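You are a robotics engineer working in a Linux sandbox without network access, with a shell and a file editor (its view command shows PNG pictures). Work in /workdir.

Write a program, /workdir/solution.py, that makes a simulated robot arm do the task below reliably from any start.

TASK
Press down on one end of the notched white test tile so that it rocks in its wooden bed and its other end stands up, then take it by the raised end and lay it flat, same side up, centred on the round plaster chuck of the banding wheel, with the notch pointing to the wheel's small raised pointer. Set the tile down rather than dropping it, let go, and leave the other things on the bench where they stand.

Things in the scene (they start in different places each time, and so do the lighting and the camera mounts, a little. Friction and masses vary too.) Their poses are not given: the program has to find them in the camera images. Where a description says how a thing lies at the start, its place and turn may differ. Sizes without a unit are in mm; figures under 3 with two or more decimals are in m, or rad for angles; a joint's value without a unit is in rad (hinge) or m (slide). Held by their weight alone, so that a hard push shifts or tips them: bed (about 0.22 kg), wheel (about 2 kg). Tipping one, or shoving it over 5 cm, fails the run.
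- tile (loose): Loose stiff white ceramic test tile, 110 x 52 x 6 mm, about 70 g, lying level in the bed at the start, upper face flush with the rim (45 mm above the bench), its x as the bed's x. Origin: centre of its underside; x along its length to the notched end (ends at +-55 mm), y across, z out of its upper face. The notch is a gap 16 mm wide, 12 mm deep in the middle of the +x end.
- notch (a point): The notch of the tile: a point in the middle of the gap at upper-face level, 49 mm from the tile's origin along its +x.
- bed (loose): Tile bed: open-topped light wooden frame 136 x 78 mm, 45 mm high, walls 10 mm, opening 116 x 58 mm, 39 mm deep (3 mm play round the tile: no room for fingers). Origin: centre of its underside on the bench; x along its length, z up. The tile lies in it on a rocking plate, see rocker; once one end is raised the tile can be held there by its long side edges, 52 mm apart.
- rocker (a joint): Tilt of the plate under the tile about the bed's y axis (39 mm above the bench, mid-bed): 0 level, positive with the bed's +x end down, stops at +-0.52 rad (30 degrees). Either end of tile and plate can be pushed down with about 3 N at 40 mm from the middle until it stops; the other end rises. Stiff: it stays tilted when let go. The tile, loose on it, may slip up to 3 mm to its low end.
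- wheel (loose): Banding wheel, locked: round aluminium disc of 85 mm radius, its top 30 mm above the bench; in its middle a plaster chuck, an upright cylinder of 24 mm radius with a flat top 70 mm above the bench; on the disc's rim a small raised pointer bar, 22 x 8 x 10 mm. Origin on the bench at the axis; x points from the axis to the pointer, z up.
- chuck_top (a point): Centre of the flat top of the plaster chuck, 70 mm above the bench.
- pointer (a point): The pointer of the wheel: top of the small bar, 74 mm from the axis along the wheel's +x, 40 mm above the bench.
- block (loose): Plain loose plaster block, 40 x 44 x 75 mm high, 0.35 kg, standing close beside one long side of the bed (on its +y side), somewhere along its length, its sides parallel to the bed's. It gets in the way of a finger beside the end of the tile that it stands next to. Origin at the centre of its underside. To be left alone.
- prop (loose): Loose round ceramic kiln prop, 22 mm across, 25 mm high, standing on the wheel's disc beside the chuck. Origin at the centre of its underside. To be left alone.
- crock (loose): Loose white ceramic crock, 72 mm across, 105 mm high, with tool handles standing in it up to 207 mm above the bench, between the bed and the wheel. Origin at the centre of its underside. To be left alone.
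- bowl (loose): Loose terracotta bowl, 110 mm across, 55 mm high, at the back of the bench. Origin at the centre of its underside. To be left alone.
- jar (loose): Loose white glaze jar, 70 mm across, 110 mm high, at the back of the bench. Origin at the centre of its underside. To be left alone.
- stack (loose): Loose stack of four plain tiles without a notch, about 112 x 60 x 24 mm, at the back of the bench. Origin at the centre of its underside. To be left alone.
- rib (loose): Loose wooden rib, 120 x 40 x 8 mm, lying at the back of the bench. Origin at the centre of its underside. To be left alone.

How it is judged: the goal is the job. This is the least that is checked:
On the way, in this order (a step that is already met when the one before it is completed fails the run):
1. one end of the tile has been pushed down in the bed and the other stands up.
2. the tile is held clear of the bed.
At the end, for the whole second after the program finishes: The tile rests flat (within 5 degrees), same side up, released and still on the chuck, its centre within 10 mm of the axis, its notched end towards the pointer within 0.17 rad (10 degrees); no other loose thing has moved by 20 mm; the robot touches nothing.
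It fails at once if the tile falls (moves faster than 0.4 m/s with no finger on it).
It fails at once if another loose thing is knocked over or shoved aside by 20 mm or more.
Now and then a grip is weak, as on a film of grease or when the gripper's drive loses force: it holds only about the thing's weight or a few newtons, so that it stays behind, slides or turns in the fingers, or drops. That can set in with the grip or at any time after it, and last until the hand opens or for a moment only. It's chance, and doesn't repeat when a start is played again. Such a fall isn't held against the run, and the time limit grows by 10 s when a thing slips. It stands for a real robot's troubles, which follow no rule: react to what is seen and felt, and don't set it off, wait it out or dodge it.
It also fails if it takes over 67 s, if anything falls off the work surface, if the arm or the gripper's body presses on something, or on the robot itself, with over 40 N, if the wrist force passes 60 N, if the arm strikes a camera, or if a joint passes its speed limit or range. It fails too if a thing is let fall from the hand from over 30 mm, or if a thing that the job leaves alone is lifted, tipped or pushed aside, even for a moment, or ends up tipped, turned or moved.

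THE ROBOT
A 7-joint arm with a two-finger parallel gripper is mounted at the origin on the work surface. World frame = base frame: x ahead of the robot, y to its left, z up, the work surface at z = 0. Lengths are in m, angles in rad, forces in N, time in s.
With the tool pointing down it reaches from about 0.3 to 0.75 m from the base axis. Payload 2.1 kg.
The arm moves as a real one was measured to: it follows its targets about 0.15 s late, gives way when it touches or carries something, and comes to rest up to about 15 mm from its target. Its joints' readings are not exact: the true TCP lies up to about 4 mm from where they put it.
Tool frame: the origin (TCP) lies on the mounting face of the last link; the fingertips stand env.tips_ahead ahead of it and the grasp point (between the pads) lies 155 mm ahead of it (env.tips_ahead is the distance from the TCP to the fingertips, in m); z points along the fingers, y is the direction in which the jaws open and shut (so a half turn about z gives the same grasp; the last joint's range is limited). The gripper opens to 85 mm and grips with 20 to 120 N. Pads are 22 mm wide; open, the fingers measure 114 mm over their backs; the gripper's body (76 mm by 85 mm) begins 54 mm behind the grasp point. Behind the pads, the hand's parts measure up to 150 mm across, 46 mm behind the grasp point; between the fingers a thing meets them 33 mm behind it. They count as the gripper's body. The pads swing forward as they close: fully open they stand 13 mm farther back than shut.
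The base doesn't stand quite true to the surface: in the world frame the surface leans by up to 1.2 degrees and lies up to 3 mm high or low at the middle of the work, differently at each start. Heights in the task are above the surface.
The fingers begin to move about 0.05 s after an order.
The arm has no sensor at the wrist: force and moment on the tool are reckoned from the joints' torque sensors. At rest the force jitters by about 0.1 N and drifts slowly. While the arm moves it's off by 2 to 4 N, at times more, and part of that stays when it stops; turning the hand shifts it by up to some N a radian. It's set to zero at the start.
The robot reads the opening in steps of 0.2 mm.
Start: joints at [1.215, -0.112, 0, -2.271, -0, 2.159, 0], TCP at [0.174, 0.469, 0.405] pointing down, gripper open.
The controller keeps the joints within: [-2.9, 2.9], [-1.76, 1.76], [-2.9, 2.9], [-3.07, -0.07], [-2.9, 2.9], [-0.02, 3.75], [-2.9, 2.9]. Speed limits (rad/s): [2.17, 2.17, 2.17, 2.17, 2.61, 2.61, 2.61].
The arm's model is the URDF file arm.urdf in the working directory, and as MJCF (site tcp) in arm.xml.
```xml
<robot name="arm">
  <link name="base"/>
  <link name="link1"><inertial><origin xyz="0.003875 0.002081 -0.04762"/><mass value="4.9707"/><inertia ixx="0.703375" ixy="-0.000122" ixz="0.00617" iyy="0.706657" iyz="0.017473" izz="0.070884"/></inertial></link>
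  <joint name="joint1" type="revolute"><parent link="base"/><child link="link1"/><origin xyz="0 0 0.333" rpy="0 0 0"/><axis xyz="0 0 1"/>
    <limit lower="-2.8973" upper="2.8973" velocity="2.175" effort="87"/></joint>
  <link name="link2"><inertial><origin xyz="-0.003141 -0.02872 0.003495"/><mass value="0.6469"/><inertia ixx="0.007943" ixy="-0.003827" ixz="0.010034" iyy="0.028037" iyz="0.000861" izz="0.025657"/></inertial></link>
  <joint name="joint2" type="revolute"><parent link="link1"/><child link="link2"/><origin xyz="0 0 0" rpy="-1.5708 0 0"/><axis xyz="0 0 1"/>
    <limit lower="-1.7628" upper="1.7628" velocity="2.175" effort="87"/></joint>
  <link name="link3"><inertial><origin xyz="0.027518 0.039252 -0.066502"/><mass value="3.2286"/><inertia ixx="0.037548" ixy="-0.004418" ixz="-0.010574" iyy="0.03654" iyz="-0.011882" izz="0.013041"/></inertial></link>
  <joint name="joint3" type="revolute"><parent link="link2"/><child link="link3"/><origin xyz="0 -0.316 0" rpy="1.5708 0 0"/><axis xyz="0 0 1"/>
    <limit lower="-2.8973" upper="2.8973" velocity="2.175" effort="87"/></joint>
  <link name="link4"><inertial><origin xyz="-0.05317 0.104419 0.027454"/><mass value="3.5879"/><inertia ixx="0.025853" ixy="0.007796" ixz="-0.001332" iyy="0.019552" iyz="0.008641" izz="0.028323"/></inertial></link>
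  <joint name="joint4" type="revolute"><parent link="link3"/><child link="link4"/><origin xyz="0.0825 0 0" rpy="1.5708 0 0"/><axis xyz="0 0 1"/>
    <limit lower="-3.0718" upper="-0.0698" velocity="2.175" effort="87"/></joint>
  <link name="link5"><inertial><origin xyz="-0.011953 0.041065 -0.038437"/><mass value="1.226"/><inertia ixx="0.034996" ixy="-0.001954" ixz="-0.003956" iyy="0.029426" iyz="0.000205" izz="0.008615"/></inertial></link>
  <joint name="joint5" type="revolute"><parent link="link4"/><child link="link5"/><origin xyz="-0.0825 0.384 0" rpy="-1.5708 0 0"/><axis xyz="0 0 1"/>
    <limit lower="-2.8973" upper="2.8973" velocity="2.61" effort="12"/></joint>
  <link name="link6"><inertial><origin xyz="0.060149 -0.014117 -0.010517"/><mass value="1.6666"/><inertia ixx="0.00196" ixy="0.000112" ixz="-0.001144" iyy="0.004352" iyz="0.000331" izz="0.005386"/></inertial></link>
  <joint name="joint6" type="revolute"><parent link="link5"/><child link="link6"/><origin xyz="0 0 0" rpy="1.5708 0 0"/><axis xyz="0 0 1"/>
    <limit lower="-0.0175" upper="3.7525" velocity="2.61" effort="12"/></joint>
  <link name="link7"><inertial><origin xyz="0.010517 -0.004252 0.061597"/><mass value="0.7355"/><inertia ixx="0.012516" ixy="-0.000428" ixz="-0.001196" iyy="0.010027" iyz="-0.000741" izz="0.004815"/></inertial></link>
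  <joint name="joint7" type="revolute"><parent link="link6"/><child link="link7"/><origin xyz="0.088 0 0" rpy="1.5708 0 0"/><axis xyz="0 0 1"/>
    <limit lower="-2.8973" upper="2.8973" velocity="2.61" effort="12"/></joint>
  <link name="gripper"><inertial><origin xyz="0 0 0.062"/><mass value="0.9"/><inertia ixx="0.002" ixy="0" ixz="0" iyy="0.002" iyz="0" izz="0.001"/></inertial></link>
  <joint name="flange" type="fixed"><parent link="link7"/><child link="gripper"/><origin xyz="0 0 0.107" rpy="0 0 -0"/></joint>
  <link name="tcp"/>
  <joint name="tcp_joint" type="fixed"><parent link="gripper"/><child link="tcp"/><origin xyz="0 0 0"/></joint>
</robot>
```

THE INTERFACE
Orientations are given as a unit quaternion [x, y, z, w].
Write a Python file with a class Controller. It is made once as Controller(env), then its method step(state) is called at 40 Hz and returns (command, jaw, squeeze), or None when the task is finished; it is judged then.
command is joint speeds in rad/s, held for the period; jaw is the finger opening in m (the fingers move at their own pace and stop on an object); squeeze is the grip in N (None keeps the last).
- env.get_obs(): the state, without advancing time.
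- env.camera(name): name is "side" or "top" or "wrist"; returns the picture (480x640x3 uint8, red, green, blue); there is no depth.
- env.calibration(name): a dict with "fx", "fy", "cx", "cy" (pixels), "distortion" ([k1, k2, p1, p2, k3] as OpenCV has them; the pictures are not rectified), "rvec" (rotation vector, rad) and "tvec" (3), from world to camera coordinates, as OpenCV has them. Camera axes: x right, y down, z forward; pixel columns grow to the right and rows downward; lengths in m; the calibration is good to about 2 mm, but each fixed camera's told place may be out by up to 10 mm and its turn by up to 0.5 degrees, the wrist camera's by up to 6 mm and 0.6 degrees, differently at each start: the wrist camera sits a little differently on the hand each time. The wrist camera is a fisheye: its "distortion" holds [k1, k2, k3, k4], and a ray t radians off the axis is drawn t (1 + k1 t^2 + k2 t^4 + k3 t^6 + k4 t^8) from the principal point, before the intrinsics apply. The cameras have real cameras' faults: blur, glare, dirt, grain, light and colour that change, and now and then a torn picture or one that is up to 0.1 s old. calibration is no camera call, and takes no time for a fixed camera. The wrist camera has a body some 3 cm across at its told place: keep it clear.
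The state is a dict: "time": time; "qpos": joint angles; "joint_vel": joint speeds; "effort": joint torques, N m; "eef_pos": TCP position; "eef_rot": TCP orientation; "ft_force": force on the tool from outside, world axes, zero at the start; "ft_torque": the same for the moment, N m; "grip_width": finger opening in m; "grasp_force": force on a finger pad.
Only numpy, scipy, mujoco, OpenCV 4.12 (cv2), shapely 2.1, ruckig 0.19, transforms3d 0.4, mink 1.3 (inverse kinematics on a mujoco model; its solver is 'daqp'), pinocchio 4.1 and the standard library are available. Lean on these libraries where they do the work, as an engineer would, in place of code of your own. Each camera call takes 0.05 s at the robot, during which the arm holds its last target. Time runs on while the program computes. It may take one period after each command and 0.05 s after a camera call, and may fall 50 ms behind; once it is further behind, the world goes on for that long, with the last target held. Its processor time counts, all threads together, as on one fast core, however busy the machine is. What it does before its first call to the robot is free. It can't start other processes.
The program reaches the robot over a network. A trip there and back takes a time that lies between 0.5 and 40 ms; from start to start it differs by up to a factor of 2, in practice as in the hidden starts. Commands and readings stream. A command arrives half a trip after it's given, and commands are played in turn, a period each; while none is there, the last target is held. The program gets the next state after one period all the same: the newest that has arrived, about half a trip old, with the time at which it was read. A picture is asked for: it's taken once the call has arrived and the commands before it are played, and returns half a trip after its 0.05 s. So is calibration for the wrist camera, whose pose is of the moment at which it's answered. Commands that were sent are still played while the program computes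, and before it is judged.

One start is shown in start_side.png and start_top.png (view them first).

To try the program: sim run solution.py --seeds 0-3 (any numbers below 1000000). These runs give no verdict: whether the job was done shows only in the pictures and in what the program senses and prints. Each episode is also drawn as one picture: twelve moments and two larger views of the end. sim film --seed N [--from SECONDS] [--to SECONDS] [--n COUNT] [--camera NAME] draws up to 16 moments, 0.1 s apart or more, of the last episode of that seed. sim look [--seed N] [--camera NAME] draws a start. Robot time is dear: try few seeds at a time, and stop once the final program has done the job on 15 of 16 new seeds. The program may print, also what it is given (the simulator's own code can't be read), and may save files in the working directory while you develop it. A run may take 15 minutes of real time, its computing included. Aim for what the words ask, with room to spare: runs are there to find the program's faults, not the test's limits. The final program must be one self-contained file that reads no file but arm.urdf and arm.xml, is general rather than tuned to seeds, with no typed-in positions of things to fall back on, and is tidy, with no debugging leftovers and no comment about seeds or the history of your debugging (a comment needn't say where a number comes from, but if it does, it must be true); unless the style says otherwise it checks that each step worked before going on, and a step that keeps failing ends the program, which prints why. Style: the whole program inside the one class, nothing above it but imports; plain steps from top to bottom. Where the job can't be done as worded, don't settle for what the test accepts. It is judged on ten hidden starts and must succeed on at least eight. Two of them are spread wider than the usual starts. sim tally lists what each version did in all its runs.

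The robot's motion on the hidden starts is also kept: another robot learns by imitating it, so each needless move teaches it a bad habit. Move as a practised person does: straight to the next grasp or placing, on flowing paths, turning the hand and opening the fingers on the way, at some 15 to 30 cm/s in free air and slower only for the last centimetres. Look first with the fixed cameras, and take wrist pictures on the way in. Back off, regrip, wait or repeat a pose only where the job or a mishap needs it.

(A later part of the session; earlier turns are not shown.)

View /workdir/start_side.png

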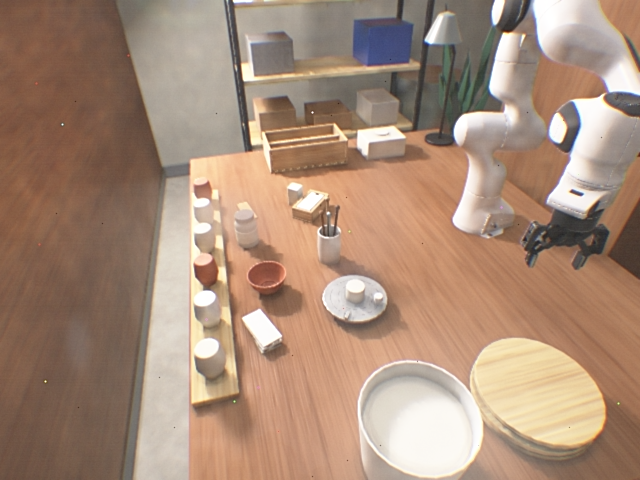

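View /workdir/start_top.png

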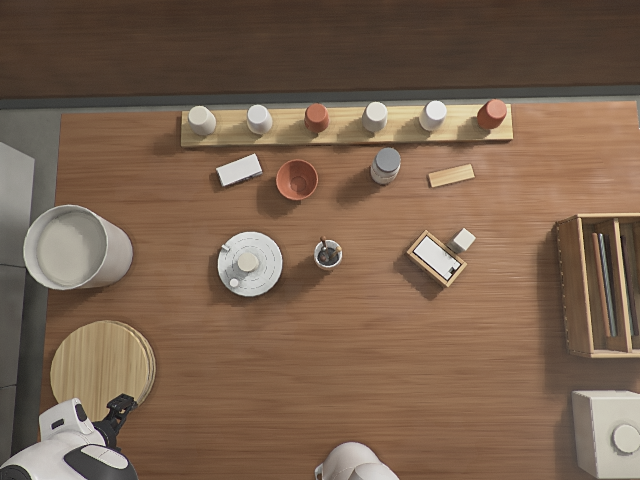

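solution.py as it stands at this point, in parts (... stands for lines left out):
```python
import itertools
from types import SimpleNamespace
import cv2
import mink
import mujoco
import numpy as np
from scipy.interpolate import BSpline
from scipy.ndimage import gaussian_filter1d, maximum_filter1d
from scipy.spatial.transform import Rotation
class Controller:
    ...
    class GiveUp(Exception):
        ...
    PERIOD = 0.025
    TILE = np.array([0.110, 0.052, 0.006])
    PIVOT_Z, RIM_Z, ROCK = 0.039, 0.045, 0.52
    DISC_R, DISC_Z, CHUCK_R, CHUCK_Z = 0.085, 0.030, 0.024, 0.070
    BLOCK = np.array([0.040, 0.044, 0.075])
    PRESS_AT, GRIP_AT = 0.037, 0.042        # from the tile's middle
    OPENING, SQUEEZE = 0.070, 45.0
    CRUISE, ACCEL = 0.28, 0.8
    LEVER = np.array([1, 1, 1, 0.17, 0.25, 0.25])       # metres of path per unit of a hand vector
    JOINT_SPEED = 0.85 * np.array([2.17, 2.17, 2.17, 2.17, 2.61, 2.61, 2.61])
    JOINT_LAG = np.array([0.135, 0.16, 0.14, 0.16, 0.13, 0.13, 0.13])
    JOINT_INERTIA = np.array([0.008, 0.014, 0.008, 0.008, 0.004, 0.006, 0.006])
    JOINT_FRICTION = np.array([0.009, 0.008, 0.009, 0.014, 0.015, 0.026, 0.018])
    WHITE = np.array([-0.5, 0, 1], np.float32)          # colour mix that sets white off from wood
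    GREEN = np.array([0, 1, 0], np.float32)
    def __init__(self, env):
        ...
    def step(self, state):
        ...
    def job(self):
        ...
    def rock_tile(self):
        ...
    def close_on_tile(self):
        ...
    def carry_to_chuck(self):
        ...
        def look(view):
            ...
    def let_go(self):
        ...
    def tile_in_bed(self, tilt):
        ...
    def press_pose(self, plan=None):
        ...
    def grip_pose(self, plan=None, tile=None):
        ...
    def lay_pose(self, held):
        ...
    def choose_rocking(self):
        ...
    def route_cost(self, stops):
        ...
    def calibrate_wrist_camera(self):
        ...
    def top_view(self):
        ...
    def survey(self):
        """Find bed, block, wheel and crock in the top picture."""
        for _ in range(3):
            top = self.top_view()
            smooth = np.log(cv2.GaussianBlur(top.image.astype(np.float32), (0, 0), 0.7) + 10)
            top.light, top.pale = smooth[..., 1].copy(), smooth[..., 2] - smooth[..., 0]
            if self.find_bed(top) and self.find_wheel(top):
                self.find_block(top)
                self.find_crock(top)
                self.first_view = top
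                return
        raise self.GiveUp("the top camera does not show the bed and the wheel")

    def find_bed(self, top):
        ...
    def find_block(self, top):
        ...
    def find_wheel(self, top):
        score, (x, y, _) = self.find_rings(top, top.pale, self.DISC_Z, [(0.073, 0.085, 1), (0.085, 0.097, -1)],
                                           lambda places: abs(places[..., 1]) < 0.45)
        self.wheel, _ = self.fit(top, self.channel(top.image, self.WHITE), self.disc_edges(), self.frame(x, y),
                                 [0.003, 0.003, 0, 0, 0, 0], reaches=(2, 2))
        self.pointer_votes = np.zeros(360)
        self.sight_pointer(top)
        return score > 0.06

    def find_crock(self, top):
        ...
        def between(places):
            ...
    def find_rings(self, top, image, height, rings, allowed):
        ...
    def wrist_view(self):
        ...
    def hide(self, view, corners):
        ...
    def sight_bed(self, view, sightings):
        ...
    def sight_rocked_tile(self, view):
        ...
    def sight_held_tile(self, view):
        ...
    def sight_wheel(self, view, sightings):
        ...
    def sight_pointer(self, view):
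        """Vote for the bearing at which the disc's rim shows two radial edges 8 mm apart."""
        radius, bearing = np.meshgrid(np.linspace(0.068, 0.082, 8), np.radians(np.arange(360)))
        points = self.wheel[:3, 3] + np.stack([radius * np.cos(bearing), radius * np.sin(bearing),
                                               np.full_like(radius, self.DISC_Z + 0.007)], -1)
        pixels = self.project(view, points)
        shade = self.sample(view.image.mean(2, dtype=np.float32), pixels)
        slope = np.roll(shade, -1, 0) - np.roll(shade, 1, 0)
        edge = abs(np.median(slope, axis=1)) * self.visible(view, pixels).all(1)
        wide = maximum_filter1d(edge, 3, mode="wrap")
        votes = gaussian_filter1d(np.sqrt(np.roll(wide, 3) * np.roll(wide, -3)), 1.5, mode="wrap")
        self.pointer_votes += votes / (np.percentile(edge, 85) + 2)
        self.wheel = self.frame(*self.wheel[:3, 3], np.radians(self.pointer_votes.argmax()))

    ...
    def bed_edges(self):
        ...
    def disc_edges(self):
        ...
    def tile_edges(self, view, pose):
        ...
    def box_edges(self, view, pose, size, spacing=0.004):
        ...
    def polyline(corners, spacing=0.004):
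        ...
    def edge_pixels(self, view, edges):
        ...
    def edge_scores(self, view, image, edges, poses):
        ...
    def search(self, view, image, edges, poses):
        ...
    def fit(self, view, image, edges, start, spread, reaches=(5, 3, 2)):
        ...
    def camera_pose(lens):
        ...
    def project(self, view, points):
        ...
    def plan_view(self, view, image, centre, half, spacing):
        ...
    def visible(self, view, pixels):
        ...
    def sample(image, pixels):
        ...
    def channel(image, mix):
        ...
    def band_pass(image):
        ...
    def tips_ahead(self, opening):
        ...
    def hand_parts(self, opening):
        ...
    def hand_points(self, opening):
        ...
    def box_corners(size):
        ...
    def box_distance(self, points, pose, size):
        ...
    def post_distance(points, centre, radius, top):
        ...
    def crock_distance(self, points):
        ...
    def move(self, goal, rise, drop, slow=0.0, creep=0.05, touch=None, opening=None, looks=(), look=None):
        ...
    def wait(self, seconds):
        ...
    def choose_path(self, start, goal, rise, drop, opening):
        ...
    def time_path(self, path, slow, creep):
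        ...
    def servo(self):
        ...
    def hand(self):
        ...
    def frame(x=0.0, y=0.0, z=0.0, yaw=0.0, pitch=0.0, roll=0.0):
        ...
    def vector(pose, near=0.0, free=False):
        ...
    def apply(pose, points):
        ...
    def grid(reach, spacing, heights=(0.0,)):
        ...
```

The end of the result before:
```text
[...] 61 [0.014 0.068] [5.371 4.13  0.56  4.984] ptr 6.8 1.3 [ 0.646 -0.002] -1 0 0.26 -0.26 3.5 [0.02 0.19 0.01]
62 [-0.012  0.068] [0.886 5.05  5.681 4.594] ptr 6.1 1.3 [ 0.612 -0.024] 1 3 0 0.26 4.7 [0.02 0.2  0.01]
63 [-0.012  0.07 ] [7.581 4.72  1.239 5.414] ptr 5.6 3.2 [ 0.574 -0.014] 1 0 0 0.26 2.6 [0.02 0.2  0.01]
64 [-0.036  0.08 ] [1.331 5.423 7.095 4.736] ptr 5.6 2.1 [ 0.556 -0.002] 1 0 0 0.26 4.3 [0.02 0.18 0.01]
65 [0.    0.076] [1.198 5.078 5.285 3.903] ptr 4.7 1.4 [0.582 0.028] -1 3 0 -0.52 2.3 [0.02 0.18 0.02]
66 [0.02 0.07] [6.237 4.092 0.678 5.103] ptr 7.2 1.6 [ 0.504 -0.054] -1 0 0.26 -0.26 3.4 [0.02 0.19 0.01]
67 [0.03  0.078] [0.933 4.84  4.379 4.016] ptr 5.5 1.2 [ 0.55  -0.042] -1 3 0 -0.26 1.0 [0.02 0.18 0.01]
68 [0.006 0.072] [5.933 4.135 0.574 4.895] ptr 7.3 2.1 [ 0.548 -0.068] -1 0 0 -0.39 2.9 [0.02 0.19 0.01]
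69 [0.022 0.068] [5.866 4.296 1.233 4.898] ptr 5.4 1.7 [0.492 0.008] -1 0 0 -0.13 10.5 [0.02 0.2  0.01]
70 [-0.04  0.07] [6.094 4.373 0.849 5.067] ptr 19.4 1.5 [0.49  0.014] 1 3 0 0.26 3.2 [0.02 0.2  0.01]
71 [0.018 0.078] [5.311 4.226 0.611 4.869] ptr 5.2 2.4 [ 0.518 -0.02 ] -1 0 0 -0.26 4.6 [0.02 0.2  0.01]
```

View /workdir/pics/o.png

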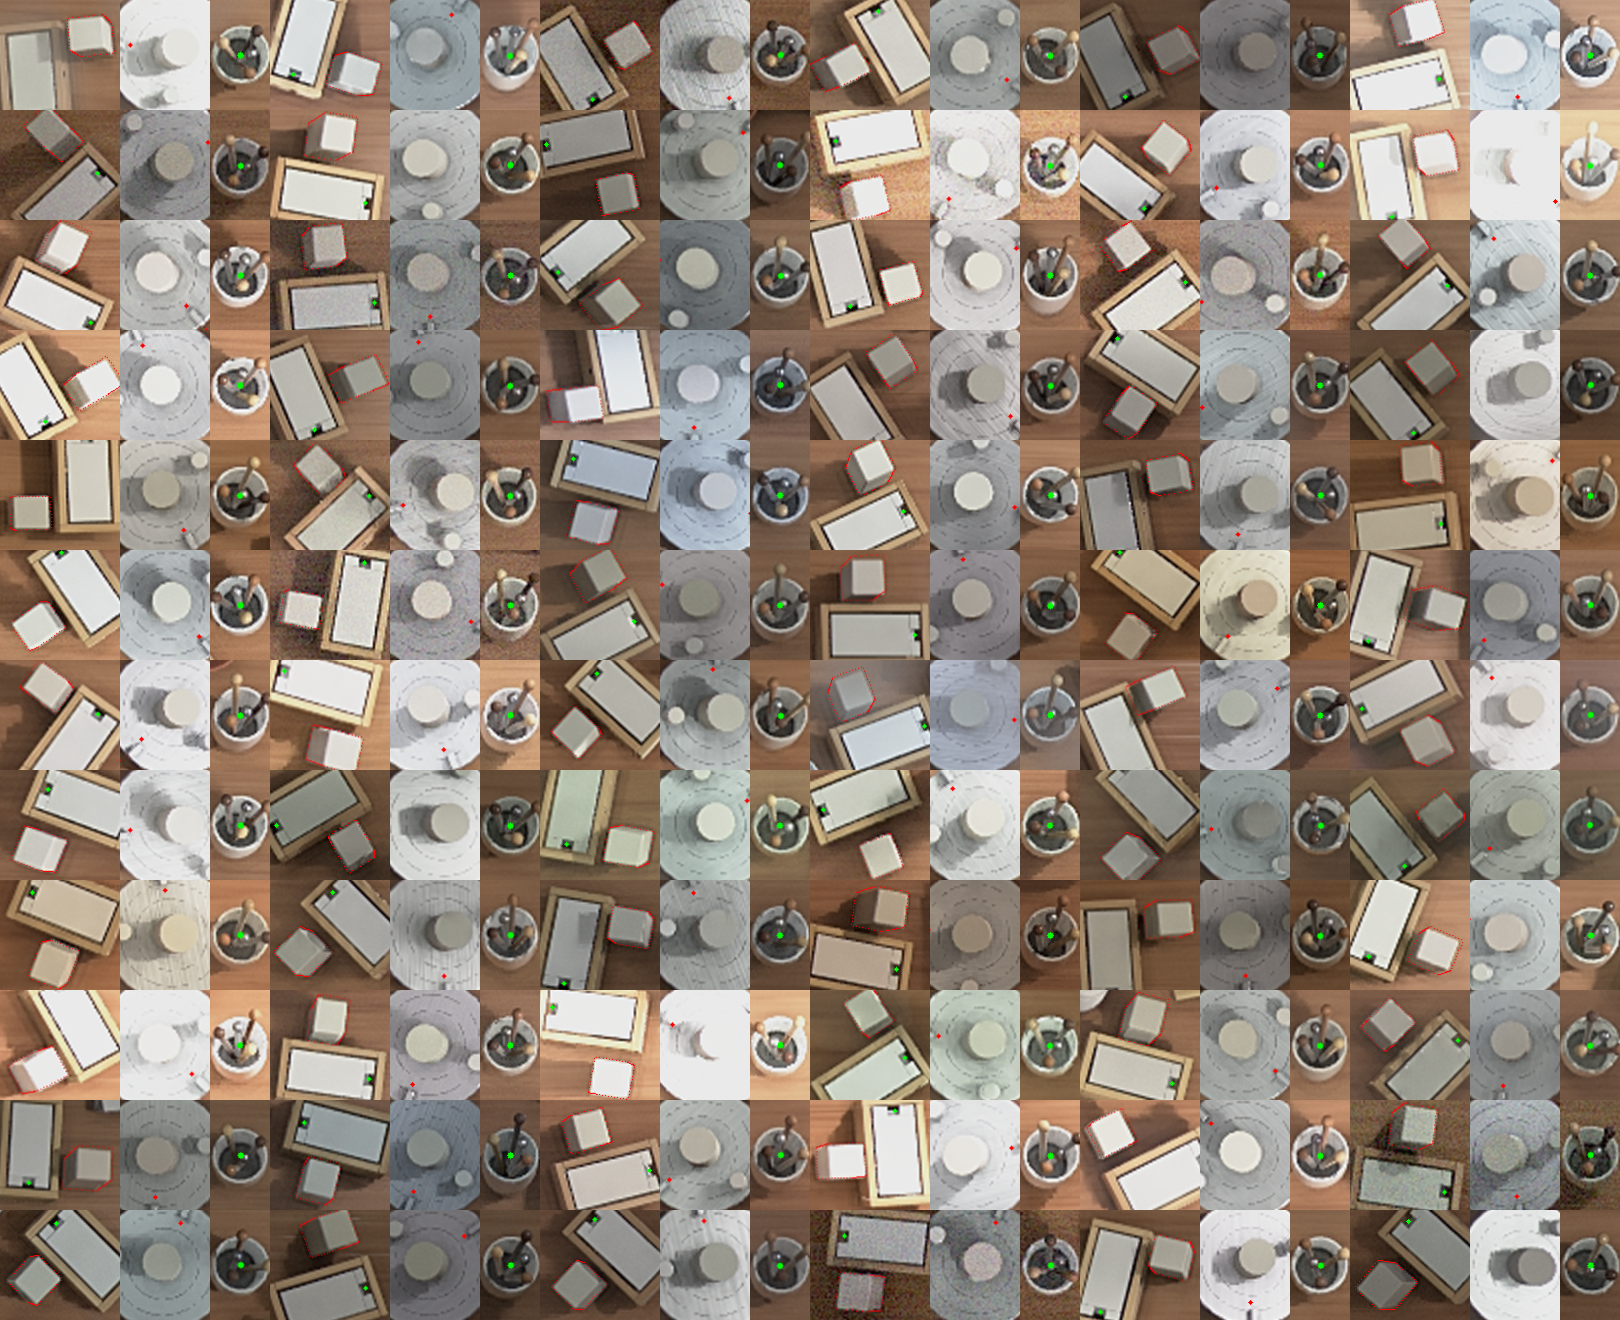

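```bash
cd /workdir; cat > dev/wrap.txt <<'E'

import pickle, os, time
np.set_printoptions(precision=4, suppress=True, linewidth=200)
Base = Controller
class Controller(Base):
    def __init__(s, env):
        s.L=[]; s.V=[]; super().__init__(env)
    def wrist_view(s):
        v=super().wrist_view(); v.fits=[]; v.state=s.state; v.held=s.held; s.V.append(v); return v
    def fit(s, view, image, edges, start, *a, **k):
        T,q=super().fit(view,image,edges,start,*a,**k)
        if hasattr(view,'fits'): view.fits.append((s.apply(T,edges[:,0]),q))
        return T,q
    def step(s, st):
        t=time.process_time()
        try: r=super().step(st)
        except Exception:
            import traceback; print(traceback.format_exc()); r=None
        s.L.append(dict(s.state,ref=s.ref.copy(),hand=s.hand(),q=s.arm.q,cmd=None if r is None else r[0],jaw=s.jaw,cpu=time.process_time()-t))
        if r is None:
            n=len(os.listdir('/workdir/runs'))
            while True:
                try: f=open(f'/workdir/runs/r{n}.pkl','xb'); break
                except FileExistsError: n+=1
            pickle.dump(dict(L=s.L,V=s.V,S={k:v for k,v in s.__dict__.items() if k in('bed','wheel','block','crock','plan','eye','lens','first_view','pointer_votes','tile')}),f); print('log',n,getattr(s,'plan',None))
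        return r
E
cat > dev/run.sh <<'E'
cd /workdir; mkdir -p runs; cat solution.py dev/wrap.txt $2 > dev/d.py; sim run dev/d.py --seeds $1
E
cat > dev/show.py <<'E'
import sys;sys.path.insert(0,'/workdir')
import pickle,cv2,numpy as np
from solution import Controller
c=Controller.__new__(Controller);O=[]
for n in sys.argv[1:]:
    d=pickle.load(open(f'/workdir/runs/r{n}.pkl','rb'))
    for v in d['V']:
        im=v.image[...,::-1].copy()
        cs,_=cv2.findContours(np.uint8(v.hidden),cv2.RETR_LIST,cv2.CHAIN_APPROX_NONE);cv2.drawContours(im,cs,-1,(255,128,0),1)
        for P,q in v.fits[-3:]:
            for u in c.project(v,P): cv2.circle(im,tuple(np.int32(u.round())),1,(0,0,255),-1)
        cv2.putText(im,f"{n} t={v.state['time']:.1f} "+' '.join('%.2f'%q for _,q in v.fits[-3:]),(5,25),0,.8,(0,255,0),2);O.append(cv2.resize(im,(480,360),interpolation=cv2.INTER_AREA))
O+=[O[0]*0]*(-len(O)%4)
cv2.imwrite('/workdir/pics/s.png',np.vstack([np.hstack(O[i:i+4]) for i in range(0,len(O),4)]))
E
cat > dev/trk.py <<'E'
import sys,pickle,numpy as np
from scipy.spatial.transform import Rotation as R
np.set_printoptions(precision=1,suppress=True,linewidth=200)
L=pickle.load(open(f'/workdir/runs/r{sys.argv[1]}.pkl','rb'))['L'];k=int(sys.argv[2]);a,b=(map(float,sys.argv[3:5]) if len(sys.argv)>3 else (0,99))
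t=np.array([l['time'] for l in L]);ref=np.array([l['ref'] for l in L]);p=np.array([l['hand'][:3,3] for l in L]);v=np.linalg.norm(np.gradient(p,t+np.arange(len(t))*1e-6,axis=0),axis=1)
for i in range(0,len(L),k):
    if not a<=t[i]<=b: continue
    l=L[i];r=np.array([np.interp(t[i]-.05,t,c) for c in ref.T]);e=R.from_matrix(l['hand'][:3,:3])*R.from_euler('ZYX',r[3:]).inv()
    print('%.2f'%t[i],p[i]*1e3,(p[i]-r[:3])*1e3,np.degrees(e.as_rotvec()),'v%.2f'%v[i],l['ft_force'],'%.1f %.0f'%(l['grip_width']*1e3,l['grasp_force']),'cpu%.0f'%(l['cpu']*1e3))
E
sh dev/run.sh 1; python dev/show.py 0; python dev/trk.py 0 4
```

View /workdir/pics/s.png

```text
seed 1: ran (16.42 s, 0.28 s of it while the program computed)
  peaks (forces smoothed over 0.04 s; joint_speed as a share of its limit): {'wrist_N': 16.83, 'joint_speed': 0.88}
  printed:
    bed [ 0.4989 -0.1802  0.0041 -3.4637  0.      0.    ] 0.9910714285714286
    bed [ 0.5003 -0.1809  0.0034 -3.4663  0.      0.    ] 1.0
    bed [ 0.4993 -0.1791  0.0013 -0.3211  0.      0.    ] 1.0
    press True [ 0.5431 -0.1934  0.0302 -3.4782  0.0203  0.0132] [ 0.5345 -0.1918  0.0285]
    rocked [ 0.0021 -0.0003  0.0377 -0.0115  0.5468 -0.0057] 0.8282828282828283
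    rocked [ 0.0067  0.0016  0.0373 -0.0069  0.5414 -0.0033] 0.8349514563106796
    grip 0.050622 46.85427335993154 [-0.0392 -0.0012  0.001  -3.1336  0.2528  0.0071]
    held [-0.0393 -0.0006  0.0015 -3.1346  0.2497  0.0017] 0.8
    held [-0.0393 -0.0006  0.0015 -3.133   0.2614  0.0021] 0.8
    held [-0.0393 -0.0002  0.0014 -3.141   0.2745  0.0002] 0.8166666666666667
    wheel [ 0.6031  0.3073 -0.0029 -0.5585  0.      0.    ] 0.9827586206896551
       -0.5585053606381853
    held [-0.0393 -0.0003  0.0016 -3.1372  0.2643  0.0011] 0.7
    wheel [ 0.6029  0.3092  0.001  -0.5585  0.      0.    ] 1.0
       -0.5585053606381853
    held [-0.0391 -0.0003  0.0007 -3.1433  0.2683 -0.0004] 0.7166666666666667
    wheel [ 0.599   0.3089 -0.0028 -0.5585  0.      0.    ] 0.984375
       -0.5585053606381853
    lay True [0.5732 0.3296 0.0603 2.5944 0.2527 0.0027] [0.571  0.3289 0.0564]
    log 0 namespace(end=-1, flip=3.141592653589793, press_lean=0, along=-0.042, lean=-0.26, bite=0.0105, cost=np.float64(4.464172628636192))
seed 1 drawn, picture: /workdir/pics/film_4_1.png
1 run
0.30 [174.2 468.7 234.2] [-0.1  0.2  0. ] [-0.  0.  0.] v0.00 [-0.2 -0.1  0.1] 85.3 0 cpu268
0.62 [174.2 468.7 234.2] [-0.5  1.1  0.1] [-0.   0.   0.2] v0.00 [ 0.1 -0.  -0. ] 83.0 0 cpu0
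0.72 [175.7 467.2 233.8] [-1.2  4.2 -0. ] [-0.1  0.   0.5] v0.08 [-2.7  1.6 -0. ] 69.7 0 cpu0
0.82 [185.1 457.1 231.7] [ 3.4  4.7 -1.4] [-0.3  0.2  0.4] v0.19 [-1.5  3.3 -0.9] 55.4 0 cpu1
0.92 [198.  438.3 230. ] [ 8.1  3.6 -2.1] [-0.6  0.5  0.3] v0.26 [0.1 3.5 0.9] 40.0 0 cpu0
1.02 [208.3 412.  228.4] [ 7.9  0.1 -2.2] [-0.7  0.8  0.3] v0.29 [0.2 0.9 1. ] 24.2 0 cpu2
1.12 [215.  384.3 226.5] [ 3.7 -3.9 -2.7] [-0.6  0.7  0.3] v0.27 [ 0.7 -0.2 -0.3] 8.5 0 cpu1
1.22 [221.3 360.8 224.7] [-0.9 -3.8 -2.9] [-0.4  0.4  0.5] v0.23 [-0.9  0.4  1.4] 0.0 0 cpu0
1.32 [230.6 338.9 223.8] [-2.5 -2.  -2.4] [-0.2  0.2  0.6] v0.25 [-1.7  1.   1.9] 0.0 0 cpu2
1.42 [243.1 315.7 222.1] [-0.9 -1.5 -2.5] [-0.2  0.2  0.5] v0.28 [-1.2  0.4  1.1] 0.0 0 cpu1
1.52 [255.4 290.6 218.6] [ 0.5 -2.9 -4.6] [-0.4  0.4  0.3] v0.28 [-0.9 -0.3  0.7] 0.0 0 cpu1
1.62 [265.6 266.2 215.3] [-0.2 -3.7 -6.3] [-0.5  0.6  0.2] v0.25 [-0.2  1.  -0.4] 0.0 0 cpu1
1.72 [274.9 244.3 214.7] [-1.8 -1.9 -5.4] [-0.4  0.4  0.4] v0.23 [-1.8 -0.1 -0.3] 0.0 0 cpu0
1.82 [285.4 223.  216.2] [-2.3  0.5 -2.4] [-0.2 -0.1  0.5] v0.25 [-4.   0.4 -0.4] 0.0 0 cpu0
1.92 [297.2 199.7 217.5] [-1.3  0.8  0.4] [ 0.  -0.5  0.1] v0.27 [-2.8 -0.5  0.9] 0.0 0 cpu0
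2.02 [309.3 174.6 217.6] [-0.2 -0.6  2. ] [ 0.2 -0.5 -0.1] v0.28 [-2.6  0.8  0.7] 0.0 0 cpu2
2.12 [320.8 150.1 217. ] [ 0.4 -1.4  2.9] [ 0.2 -0.5 -0.1] v0.26 [-2.3 -1.1 -0.7] 0.0 0 cpu0
2.22 [330.9 127.2 215.6] [-0.4 -0.6  3. ] [ 0.2 -0.6  0. ] v0.24 [-2.9 -0.6 -0. ] 0.0 0 cpu1
2.32 [342.7 105.8 214. ] [0.5 1.6 2.9] [ 0.3 -1.1  0.1] v0.26 [-4.8  1.3 -1.5] 0.0 0 cpu0
2.42 [358.3  83.7 216.5] [5.1 3.2 6.9] [ 0.4 -2.   0.1] v0.28 [-3.5  2.1  0.2] 0.0 0 cpu1
2.52 [370.3  58.6 217.7] [6.2 1.8 9.6] [ 0.2 -2.1  0.1] v0.28 [-4.4  1.1  0.2] 0.0 0 cpu1
2.62 [379.1  32.9 214.8] [ 4.1 -0.2  8.2] [-0.  -1.6  0.1] v0.27 [-3.5  1.1 -0.6] 0.0 0 cpu2
2.72 [388.3   9.3 210.3] [ 2.4 -0.1  5.1] [-0.1 -1.4  0.2] v0.25 [-4.7  1.7 -1.3] 0.0 0 cpu0
2.82 [399.6 -12.9 207.5] [2.8 1.3 3.9] [-0.1 -1.4  0.2] v0.25 [-4.8  1.8 -1.4] 0.0 0 cpu0
2.92 [411.8 -36.1 207.2] [4.1 1.8 5.1] [-0.2 -1.4  0.3] v0.27 [-5.5  1.3 -0.9] 0.0 0 cpu1
3.02 [423.2 -61.  207. ] [4.5 0.6 6.6] [-0.1 -1.3  0.1] v0.28 [-4.5  1.6  1.3] 0.0 0 cpu1
3.12 [432.9 -86.5 204.4] [ 3.4 -1.4  6.9] [ 0.  -1.2  0.1] v0.27 [-4.3  1.7  0.5] 0.0 0 cpu0
3.29 [ 448.3 -127.4  188.9] [-1.6  6.2  2.2] [ 0.1 -0.6 -0.5] v0.26 [-4.6 -0.2  0.5] 0.0 0 cpu0
3.47 [ 465.5 -166.2  169.7] [-9.8 -0.3  4.7] [-0.3 -0.5 35. ] v0.25 [-4.3 -0.1  1.7] 0.0 0 cpu11
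3.57 [ 471.4 -179.9  154.7] [-30.   -0.3   6.1] [-0.4 -0.2 95.5] v0.17 [-3.7  0.7 -1.4] 0.0 0 cpu0
3.74 [ 479.6 -180.5  141.2] [-44.9   7.9  26.9] [  0.1  -0.4 144.3] v0.07 [-5.4  3.4 -2.2] 0.0 0 cpu1
3.84 [ 486.  -179.4  142.6] [-44.2  11.   43.8] [ -0.4  -0.4 151.7] v0.05 [-5.9  4.8 -1.5] 0.0 0 cpu0
3.94 [ 489.2 -179.2  142. ] [-43.4  12.   55. ] [ -0.5  -0.9 149. ] v0.05 [-5.3  4.4  2.4] 0.0 0 cpu0
4.04 [ 489.7 -177.6  131.9] [-43.9  14.   54.2] [  0.8  -2.3 139. ] v0.15 [-7.   5.   0.9] 0.0 0 cpu0
4.14 [ 490.8 -174.9  114. ] [-43.3  16.8  43.4] [  3.1  -3.4 125.6] v0.20 [-6.2  5.5 -0. ] 0.0 0 cpu1
4.24 [ 495.2 -173.1   94.9] [-39.1  18.7  29.9] [  4.8  -3.4 111. ] v0.19 [-5.5  5.9 -0.5] 0.0 0 cpu0
4.34 [ 502.2 -173.2   78.8] [-32.2  18.7  18.4] [ 5.6 -2.6 96.1] v0.16 [-6.6  7.5 -1.3] 0.0 0 cpu1
4.44 [ 510.5 -174.8   67.2] [-23.9  17.   11.4] [ 5.3 -1.5 81.2] v0.13 [-4.2  6.5 -1.1] 0.0 0 cpu1
4.54 [ 519.1 -177.6   59.9] [-15.3  14.2   8.6] [ 4.4 -0.7 66.5] v0.11 [-3.3  7.5 -1.3] 0.0 0 cpu1
4.64 [ 527.7 -180.9   55.4] [-6.8 11.   8.6] [ 3.  -0.3 52. ] v0.10 [-2.4  7.2  1.1] 0.0 0 cpu0
4.74 [ 535.4 -184.1   51.7] [0.9 7.8 9.3] [ 1.6 -0.3 37.8] v0.09 [-0.7  8.6  0.2] 0.0 0 cpu0
4.84 [ 541.1 -187.1   47.3] [6.7 4.7 9.4] [ 0.4 -0.6 23.9] v0.07 [-1.2  8.3  7.6] -0.0 3 cpu0
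4.94 [ 543.5 -189.9   40.7] [9.  1.9 7.3] [-0.3 -0.8 10.3] v0.10 [1.1 7.3 6.6] 0.0 2 cpu0
5.04 [ 543.1 -193.4   30.2] [ 8.7 -1.5  0.2] [-1.1 -0.9 -0.9] v0.09 [ 4.1  8.8 16.7] -0.0 11 cpu1
5.14 [ 545.8 -195.6   28.8] [ 2.7 -2.2 -2. ] [-0.1 -0.5 -2.8] v0.01 [ 0.9  9.4 12.2] -0.0 4 cpu2
5.24 [ 548.7 -194.5   30.8] [ 5.6 -1.1 -5.4] [-0.1 -0.9 -2.5] v0.07 [-0.6  6.6 -1. ] -0.0 0 cpu0
5.34 [ 549.7 -192.4   40.3] [ 6.6  1.  -9. ] [-0.2 -0.6 -1.9] v0.15 [ 1.5  7.7 -0.9] 0.0 0 cpu1
5.44 [ 548.9 -193.8   60.9] [ 5.8 -0.5 -7.4] [-0.5 -0.3 -1.8] v0.26 [ 0.8  6.  -0.1] 0.0 0 cpu1
5.54 [ 550.  -194.8   87.9] [ 8.1 -1.8  3.9] [-0.7 -0.8 -1.5] v0.25 [1.8 5.9 1.8] 2.5 0 cpu0
5.64 [ 549.6 -189.9  104.6] [13.4  1.3  9.4] [-0.2 -1.8 -1. ] v0.13 [0.4 6.5 2. ] 17.0 0 cpu0
5.74 [ 536.5 -183.8  107.6] [12.8  3.5  4.2] [ 0.3 -1.7 -0.9] v0.21 [2.4 6.3 2. ] 32.0 0 cpu0
5.84 [ 509.  -179.2  105.5] [ 3.5  2.3 -2. ] [ 0.6 -0.7 -1.2] v0.33 [2.  6.  0.7] 46.9 0 cpu0
5.94 [ 478.7 -174.1  102.9] [-9.2  1.9 -5.2] [ 0.7  0.9 -1.3] v0.24 [-1.   6.3 -0.4] 61.8 0 cpu0
6.12 [ 459.8 -163.7   99.6] [-8.7  6.1 -2.7] [ 0.1  0.3 -0. ] v0.08 [ 0.9  7.  -1. ] 69.9 0 cpu0
6.22 [ 458.6 -161.6   97.5] [-7.   7.3  2.3] [-0.3  0.1  0.4] v0.08 [-2.9  6.  -0.2] 69.9 0 cpu0
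6.40 [ 476.6 -164.7   79.9] [8.6 4.1 1.7] [-0.5 -0.7  0.1] v0.17 [1.5 7.  0.4] 69.9 0 cpu1
6.50 [ 473.3 -170.5   65. ] [ 4.  -1.7 -6.2] [-0.6  0.2 -0.4] v0.14 [ 2.4  6.1 -2.1] 69.9 0 cpu1
6.60 [ 468.2 -174.4   57.4] [-1.9 -5.6 -8.3] [-1.2  1.2 -0.5] v0.04 [ 3.3  7.  -1.1] 69.9 1 cpu2
6.70 [ 469.9 -172.5   56. ] [-0.6 -3.7 -5.4] [-1.2  1.1 -0.2] v0.04 [ 2.7  6.9 -0.4] 69.9 0 cpu0
6.80 [ 471.7 -169.9   54.4] [ 1.  -1.1 -3. ] [-1.1  0.9  0.1] v0.04 [3.3 7.5 0. ] 69.9 0 cpu0
6.90 [ 470.4 -169.5   49.8] [-0.4 -0.7 -5.3] [-0.9  1.   0.1] v0.06 [ 3.2  7.9 -1. ] 69.9 0 cpu1
7.00 [ 468.1 -172.5   46.9] [-2.7 -3.6 -8. ] [-0.7  1.  -0.4] v0.04 [ 3.5  7.4 -1. ] 69.9 0 cpu0
7.10 [ 468.4 -173.5   48. ] [-2.4 -4.7 -6.8] [-0.6  0.9 -0.6] v0.03 [ 3.3  6.1 -0.7] 69.9 0 cpu0
7.20 [ 470.2 -171.5   49.8] [-0.6 -2.7 -5. ] [-0.5  0.6 -0.4] v0.03 [ 2.9  6.  -0.4] 60.7 0 cpu0
7.30 [ 470.9 -170.    50.9] [ 0.1 -1.2 -3.9] [-0.4  0.5 -0.2] v0.01 [ 3.   6.4 -0.7] 50.6 47 cpu1
7.40 [ 470.3 -169.6   50.9] [-0.5 -0.8 -4. ] [-0.3  0.5 -0.2] v0.00 [3.9 5.8 1.9] 50.6 47 cpu0
7.50 [ 470.2 -169.6   50.9] [-0.6 -0.8 -4. ] [-0.3  0.5 -0.2] v0.00 [3.5 6.1 1.8] 50.6 47 cpu0
7.60 [ 469.9 -169.6   50.9] [-0.9 -0.8 -4.1] [-0.3  0.6 -0.2] v0.00 [3.6 6.2 1.5] 50.6 47 cpu0
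7.70 [ 469.3 -169.8   51.1] [-1.5 -1.  -6.1] [-0.3  0.6 -0.1] v0.02 [ 3.2  6.1 -0.5] 50.6 47 cpu0
7.80 [ 468.1 -170.6   55.9] [ -2.7  -1.8 -10.5] [-0.4  0.8  0.2] v0.10 [ 2.7  6.9 -2.7] 50.6 47 cpu1
7.90 [ 469.1 -171.9   73.6] [-1.7 -3.1 -9.9] [-0.4  0.5  0.5] v0.26 [ 1.9  6.  -4.1] 50.6 47 cpu2
8.07 [ 473.8 -170.7  131.4] [ 3.  -2.  12.1] [ 0.3 -0.6  0.8] v0.32 [2.3 7.3 2.3] 50.6 47 cpu1
8.18 [ 472.2 -166.5  151.8] [ 1.9  0.9 19.5] [ 1.1 -0.8 -0. ] v0.09 [2.8 5.7 4.1] 50.6 47 cpu1
8.28 [ 465.2 -159.1  148.2] [-3.5  2.9  4.8] [ 2.2  0.4 -2.5] v0.20 [2.5 3.7 0.9] 50.6 47 cpu1
8.38 [ 456.5 -152.7  138.2] [ -9.1  -0.7 -14.5] [ 1.1  2.1 -3.3] v0.12 [-0.4  1.6 -2.1] 50.6 47 cpu0
8.56 [ 462.  -125.3  146.7] [  3.8   3.4 -15.9] [-3.7  2.5 -2.6] v0.16 [ 0.5  9.7 -2.4] 50.6 47 cpu0
8.66 [ 466.5 -115.1  163. ] [12.4  0.6 -2.6] [-3.3  0.5 -6. ] v0.21 [3.1 9.9 0.2] 50.6 47 cpu0
8.76 [ 461.1 -112.3  178.7] [11.1 -9.6 11.3] [ -1.7  -0.5 -10.3] v0.14 [0.3 7.8 0.6] 50.6 47 cpu2
8.86 [ 451.4 -106.6  183.8] [  5.6 -17.   15.3] [ -0.4  -0.7 -14.6] v0.11 [-1.7  7.   1.3] 50.6 47 cpu0
8.96 [445.5 -97.6 182.9] [  3.6 -21.1  13.6] [ -0.3  -0.6 -17.8] v0.12 [-2.5  7.6 -0.7] 50.6 47 cpu1
9.06 [442.5 -84.6 177. ] [  3.9 -21.2   7.1] [ -0.8  -0.1 -19.1] v0.17 [-0.4  7.5 -0.1] 50.6 47 cpu0
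9.16 [439.5 -66.6 167.3] [  3.9 -16.1  -3.1] [ -1.4   0.8 -16.7] v0.24 [-0.8  5.3  0.3] 50.6 47 cpu0
9.26 [435.5 -42.2 158.5] [  2.1  -4.7 -12.6] [ -1.7   1.4 -10.6] v0.27 [-3.   9.3 -2.3] 50.6 47 cpu0
9.36 [431.  -18.2 157.3] [ -0.6   6.5 -14.4] [-1.8  1.1 -4. ] v0.21 [-4.5  9.5 -2.7] 50.6 47 cpu0
9.46 [428.5  -3.2 167. ] [-1.7  8.6 -5.3] [-1.6 -0.3  0.4] v0.16 [-4.7  9.1 -2. ] 50.6 47 cpu0
9.56 [426.3   1.5 179.4] [-3.1  0.6  6.4] [-1.  -1.4  0.4] v0.10 [-5.5  6.5  1.2] 50.6 47 cpu0
9.66 [424.2   7.6 182.9] [-4.7 -6.   9.2] [-0.6 -1.6 -1. ] v0.11 [-5.6  4.3  2.1] 50.6 47 cpu0
9.76 [423.5  22.9 177.6] [-5.3 -3.5  3.4] [-0.6 -1.3 -1.4] v0.20 [-7.   4.8 -0.1] 50.6 47 cpu0
9.86 [424.5  42.4 172.4] [-4.7  3.4 -2.5] [-0.6 -1.1 -1. ] v0.19 [-6.9  5.2 -2.5] 50.6 47 cpu0
9.96 [427.5  57.2 173. ] [-2.4  5.7 -2.6] [-0.6 -1.4 -0.8] v0.15 [-8.   3.9 -4.3] 50.6 47 cpu0
10.06 [436.4  67.3 181.8] [5.5 3.3 5.7] [-0.3 -2.4 -1. ] v0.15 [-5.   3.8  0.4] 50.6 47 cpu0
10.16 [436.7  76.2 184. ] [ 4.4 -0.3  7.2] [-0.2 -2.1 -1.2] v0.13 [-4.3  0.7  1.6] 50.6 47 cpu2
10.26 [429.4  89.2 177.9] [-4.6  0.3  0.5] [-0.3 -0.9 -1.2] v0.18 [-6.2  1.1 -1.4] 50.6 47 cpu0
10.36 [429.2 106.6 174.7] [-6.7  5.4 -3.3] [-0.2 -0.8 -1. ] v0.18 [-6.   1.8 -2.1] 50.6 47 cpu0
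10.46 [435.9 122.  177.9] [-2.3  8.4 -0.8] [ 0.  -1.3 -1. ] v0.15 [-4.2  2.9 -0.2] 50.6 47 cpu1
10.56 [441.8 131.6 182.3] [1.  5.8 2.9] [ 0.2 -1.4 -1.2] v0.09 [-4.1  2.  -0.1] 50.6 47 cpu0
10.66 [444.2 139.2 182.9] [0.4 1.2 2.9] [ 0.3 -1.  -1.5] v0.09 [-3.2 -0.4 -0.3] 50.6 47 cpu2
10.76 [445.5 150.4 180.9] [-1.5  0.3  0.2] [ 0.3 -0.8 -1.6] v0.14 [-3.2 -1.8 -1.3] 50.6 47 cpu0
10.86 [448.1 166.4 179.9] [-2.5  4.2 -1.4] [ 0.5 -0.8 -1.3] v0.17 [-1.7  1.2 -0.5] 50.6 47 cpu0
10.96 [452.6 181.1 181.3] [-1.9  6.9 -0.6] [ 0.5 -0.8 -1. ] v0.14 [-2.4  0.9 -1.3] 50.6 47 cpu0
11.06 [458.3 190.8 183.1] [-0.6  4.7  0.6] [ 0.4 -0.7 -1.1] v0.10 [-0.9  1.5 -0.7] 50.6 47 cpu1
11.16 [464.  198.4 183.5] [0.4 0.4 0.4] [ 0.4 -0.5 -1.4] v0.10 [-0.6 -0.7 -0.6] 50.6 47 cpu0
11.26 [469.1 208.4 182.9] [ 0.4 -1.3 -0.9] [ 0.4 -0.4 -1.5] v0.13 [-0.4 -1.6 -1.1] 50.6 47 cpu0
11.36 [473.9 222.1 182.8] [-0.4  0.8 -1.6] [ 0.4 -0.3 -1.4] v0.15 [ 1.1  0.1 -1.2] 50.6 47 cpu2
11.46 [479.2 236.2 183.8] [-1.2  3.3 -1.2] [ 0.3 -0.3 -1.3] v0.14 [0.4 1.  0.4] 50.6 47 cpu0
11.56 [486.1 246.8 185.3] [-0.9  2.6 -0.4] [ 0.2 -0.3 -1.3] v0.12 [ 0.8  2.3 -0.3] 50.6 47 cpu1
11.66 [494.3 254.5 186.2] [ 0.2 -1.  -0.1] [ 0.1 -0.2 -1.4] v0.11 [ 1.2  0.9 -0.5] 50.6 47 cpu0
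11.76 [502.6 263.  186.3] [ 0.9 -3.7 -0.6] [ 0.1 -0.1 -1.6] v0.13 [ 1.8  2.1 -1.9] 50.6 47 cpu0
11.86 [510.8 275.3 187.5] [ 1.  -2.4  0.1] [ 0.1 -0.1 -1.6] v0.18 [ 1.1  0.3 -1.4] 50.6 47 cpu1
11.96 [520.9 292.2 191.2] [2.9 3.6 3.7] [ 0.4 -0.6 -1.4] v0.19 [2.6 3.7 0.9] 50.6 47 cpu0
12.06 [528.3 305.3 191.6] [2.  5.7 4.7] [ 0.3 -0.6 -1.2] v0.12 [1.8 4.2 1.8] 50.6 47 cpu1
12.16 [534.6 312.5 186.8] [0.1 2.  1.6] [-0.1 -0.2 -1.3] v0.11 [ 2.2  4.3 -0.1] 50.6 47 cpu0
12.33 [549.7 326.3 176.5] [-2.4  1.9 -0.2] [-0.2  0.  -0.8] v0.16 [1.6 3.6 0.8] 50.6 47 cpu1
12.43 [556.4 336.  170.8] [-5.7  7.9  2.7] [-0.4  0.1 -0.1] v0.10 [-2.5  8.8  2.2] 50.6 47 cpu0
12.61 [576.5 311.8 144.6] [  6.9 -17.4  -5.1] [-1.7  0.7  1. ] v0.32 [1.9 5.7 1.7] 50.6 47 cpu0
12.71 [579.8 301.2 121.5] [  9.3 -27.4 -12.5] [-1.9  1.4  1.5] v0.22 [4.7 3.2 2.3] 50.6 47 cpu0
12.88 [561.  331.3  90.6] [ -9.8   2.8 -17.4] [-0.6  1.4  1.1] v0.20 [-0.4  9.7 -1.8] 50.6 47 cpu2
12.98 [558.9 339.1  87.4] [-12.   10.5  -9.2] [-0.3  0.8  1.1] v0.05 [-1.3 11.1 -0.8] 50.6 47 cpu0
13.08 [570.5 326.7  89.9] [-0.4 -2.1  2. ] [-0.5  0.   0.2] v0.23 [1.4 7.8 0.5] 50.6 47 cpu0
13.18 [582.1 311.7  88.7] [ 11.1 -17.1   7.4] [-0.5 -0.5 -0.9] v0.11 [2.1 2.9 1.2] 50.6 47 cpu2
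13.28 [581.4 314.6  80.1] [ 10.4 -14.3   3.9] [-0.1 -0.4 -0.5] v0.19 [3.4 4.2 1.3] 50.6 47 cpu0
13.38 [569.9 331.   68.4] [-1.   2.1 -3.8] [0.3 0.3 1. ] v0.22 [ 0.8  6.7 -0.2] 50.6 47 cpu1
13.48 [563.2 340.   62.7] [-7.7 11.1 -6.4] [0.2 0.6 1.5] v0.02 [-0.5  9.4 -0.4] 50.6 47 cpu0
13.58 [569.8 334.3  64.8] [-1.1  5.4 -1.6] [0.  0.1 0.9] v0.16 [0.3 7.4 0.2] 50.6 47 cpu1
13.68 [579.7 322.3  67.3] [ 8.7 -6.6  3.4] [-0.2 -0.4 -0.1] v0.11 [3.  5.5 0.7] 50.6 47 cpu0
13.78 [581.1 318.6  65.8] [ 10.2 -10.3   4.4] [-0.3 -0.3 -0.3] v0.06 [ 2.9  5.  -0.4] 50.6 47 cpu0
13.88 [574.3 327.   60.8] [ 3.3 -1.9  1.9] [-0.2  0.2  0.4] v0.13 [0.5 5.  6.8] 50.6 48 cpu0
13.98 [571.1 335.   60.6] [-2.1  5.3  0.2] [ 0.1 -0.2  0.3] v0.04 [0.5 7.5 5. ] 50.6 47 cpu0
14.08 [571.1 334.6  60. ] [-2.2  4.9 -0.3] [ 0.  -0.3  0.2] v0.05 [0.2 8.2 0.2] 63.7 0 cpu0
14.18 [574.7 328.5  60.2] [ 1.4 -1.2 -0.2] [-0.1 -0.3 -0.3] v0.07 [1.7 6.9 0.5] 74.9 0 cpu0
14.28 [577.  324.4  60.2] [ 3.8 -5.3 -0.4] [-0.2 -0.3 -0.5] v0.02 [1.4 6.4 0.3] 75.0 0 cpu0
14.38 [576.5 326.1  60.9] [ 3.3 -3.6 -3.3] [-0.1 -0.3 -0.2] v0.05 [ 0.2  6.2 -1.6] 75.0 0 cpu0
14.48 [575.9 331.9  69.4] [ 2.7  2.3 -6. ] [ 0.2 -0.5  0.3] v0.17 [-0.6  6.7 -3.6] 75.0 0 cpu0
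14.58 [577.  336.5  93. ] [ 3.7  6.8 -1.5] [ 0.5 -0.7  0.5] v0.31 [ 0.7  7.7 -2.7] 75.0 0 cpu0
14.68 [580.3 337.7 130.3] [ 7.1  8.1 14.1] [ 0.8 -1.3  0.5] v0.40 [2.  7.4 0.8] 75.0 0 cpu0
14.78 [577.  334.4 160.1] [ 3.8  4.7 28.6] [ 0.5 -0.9  0.4] v0.18 [1.3 6.3 6.2] 75.0 0 cpu0
14.88 [569.8 327.1 158.9] [-3.4 -2.5 19.9] [-0.3  0.2 -0. ] v0.18 [1.1 8.  4. ] 75.0 0 cpu1
15.06 [564.  318.2 125.8] [ -9.2 -11.4 -14.5] [-1.5  2.1 -0.2] v0.18 [ 0.4  4.6 -3.4] 75.0 0 cpu7
```

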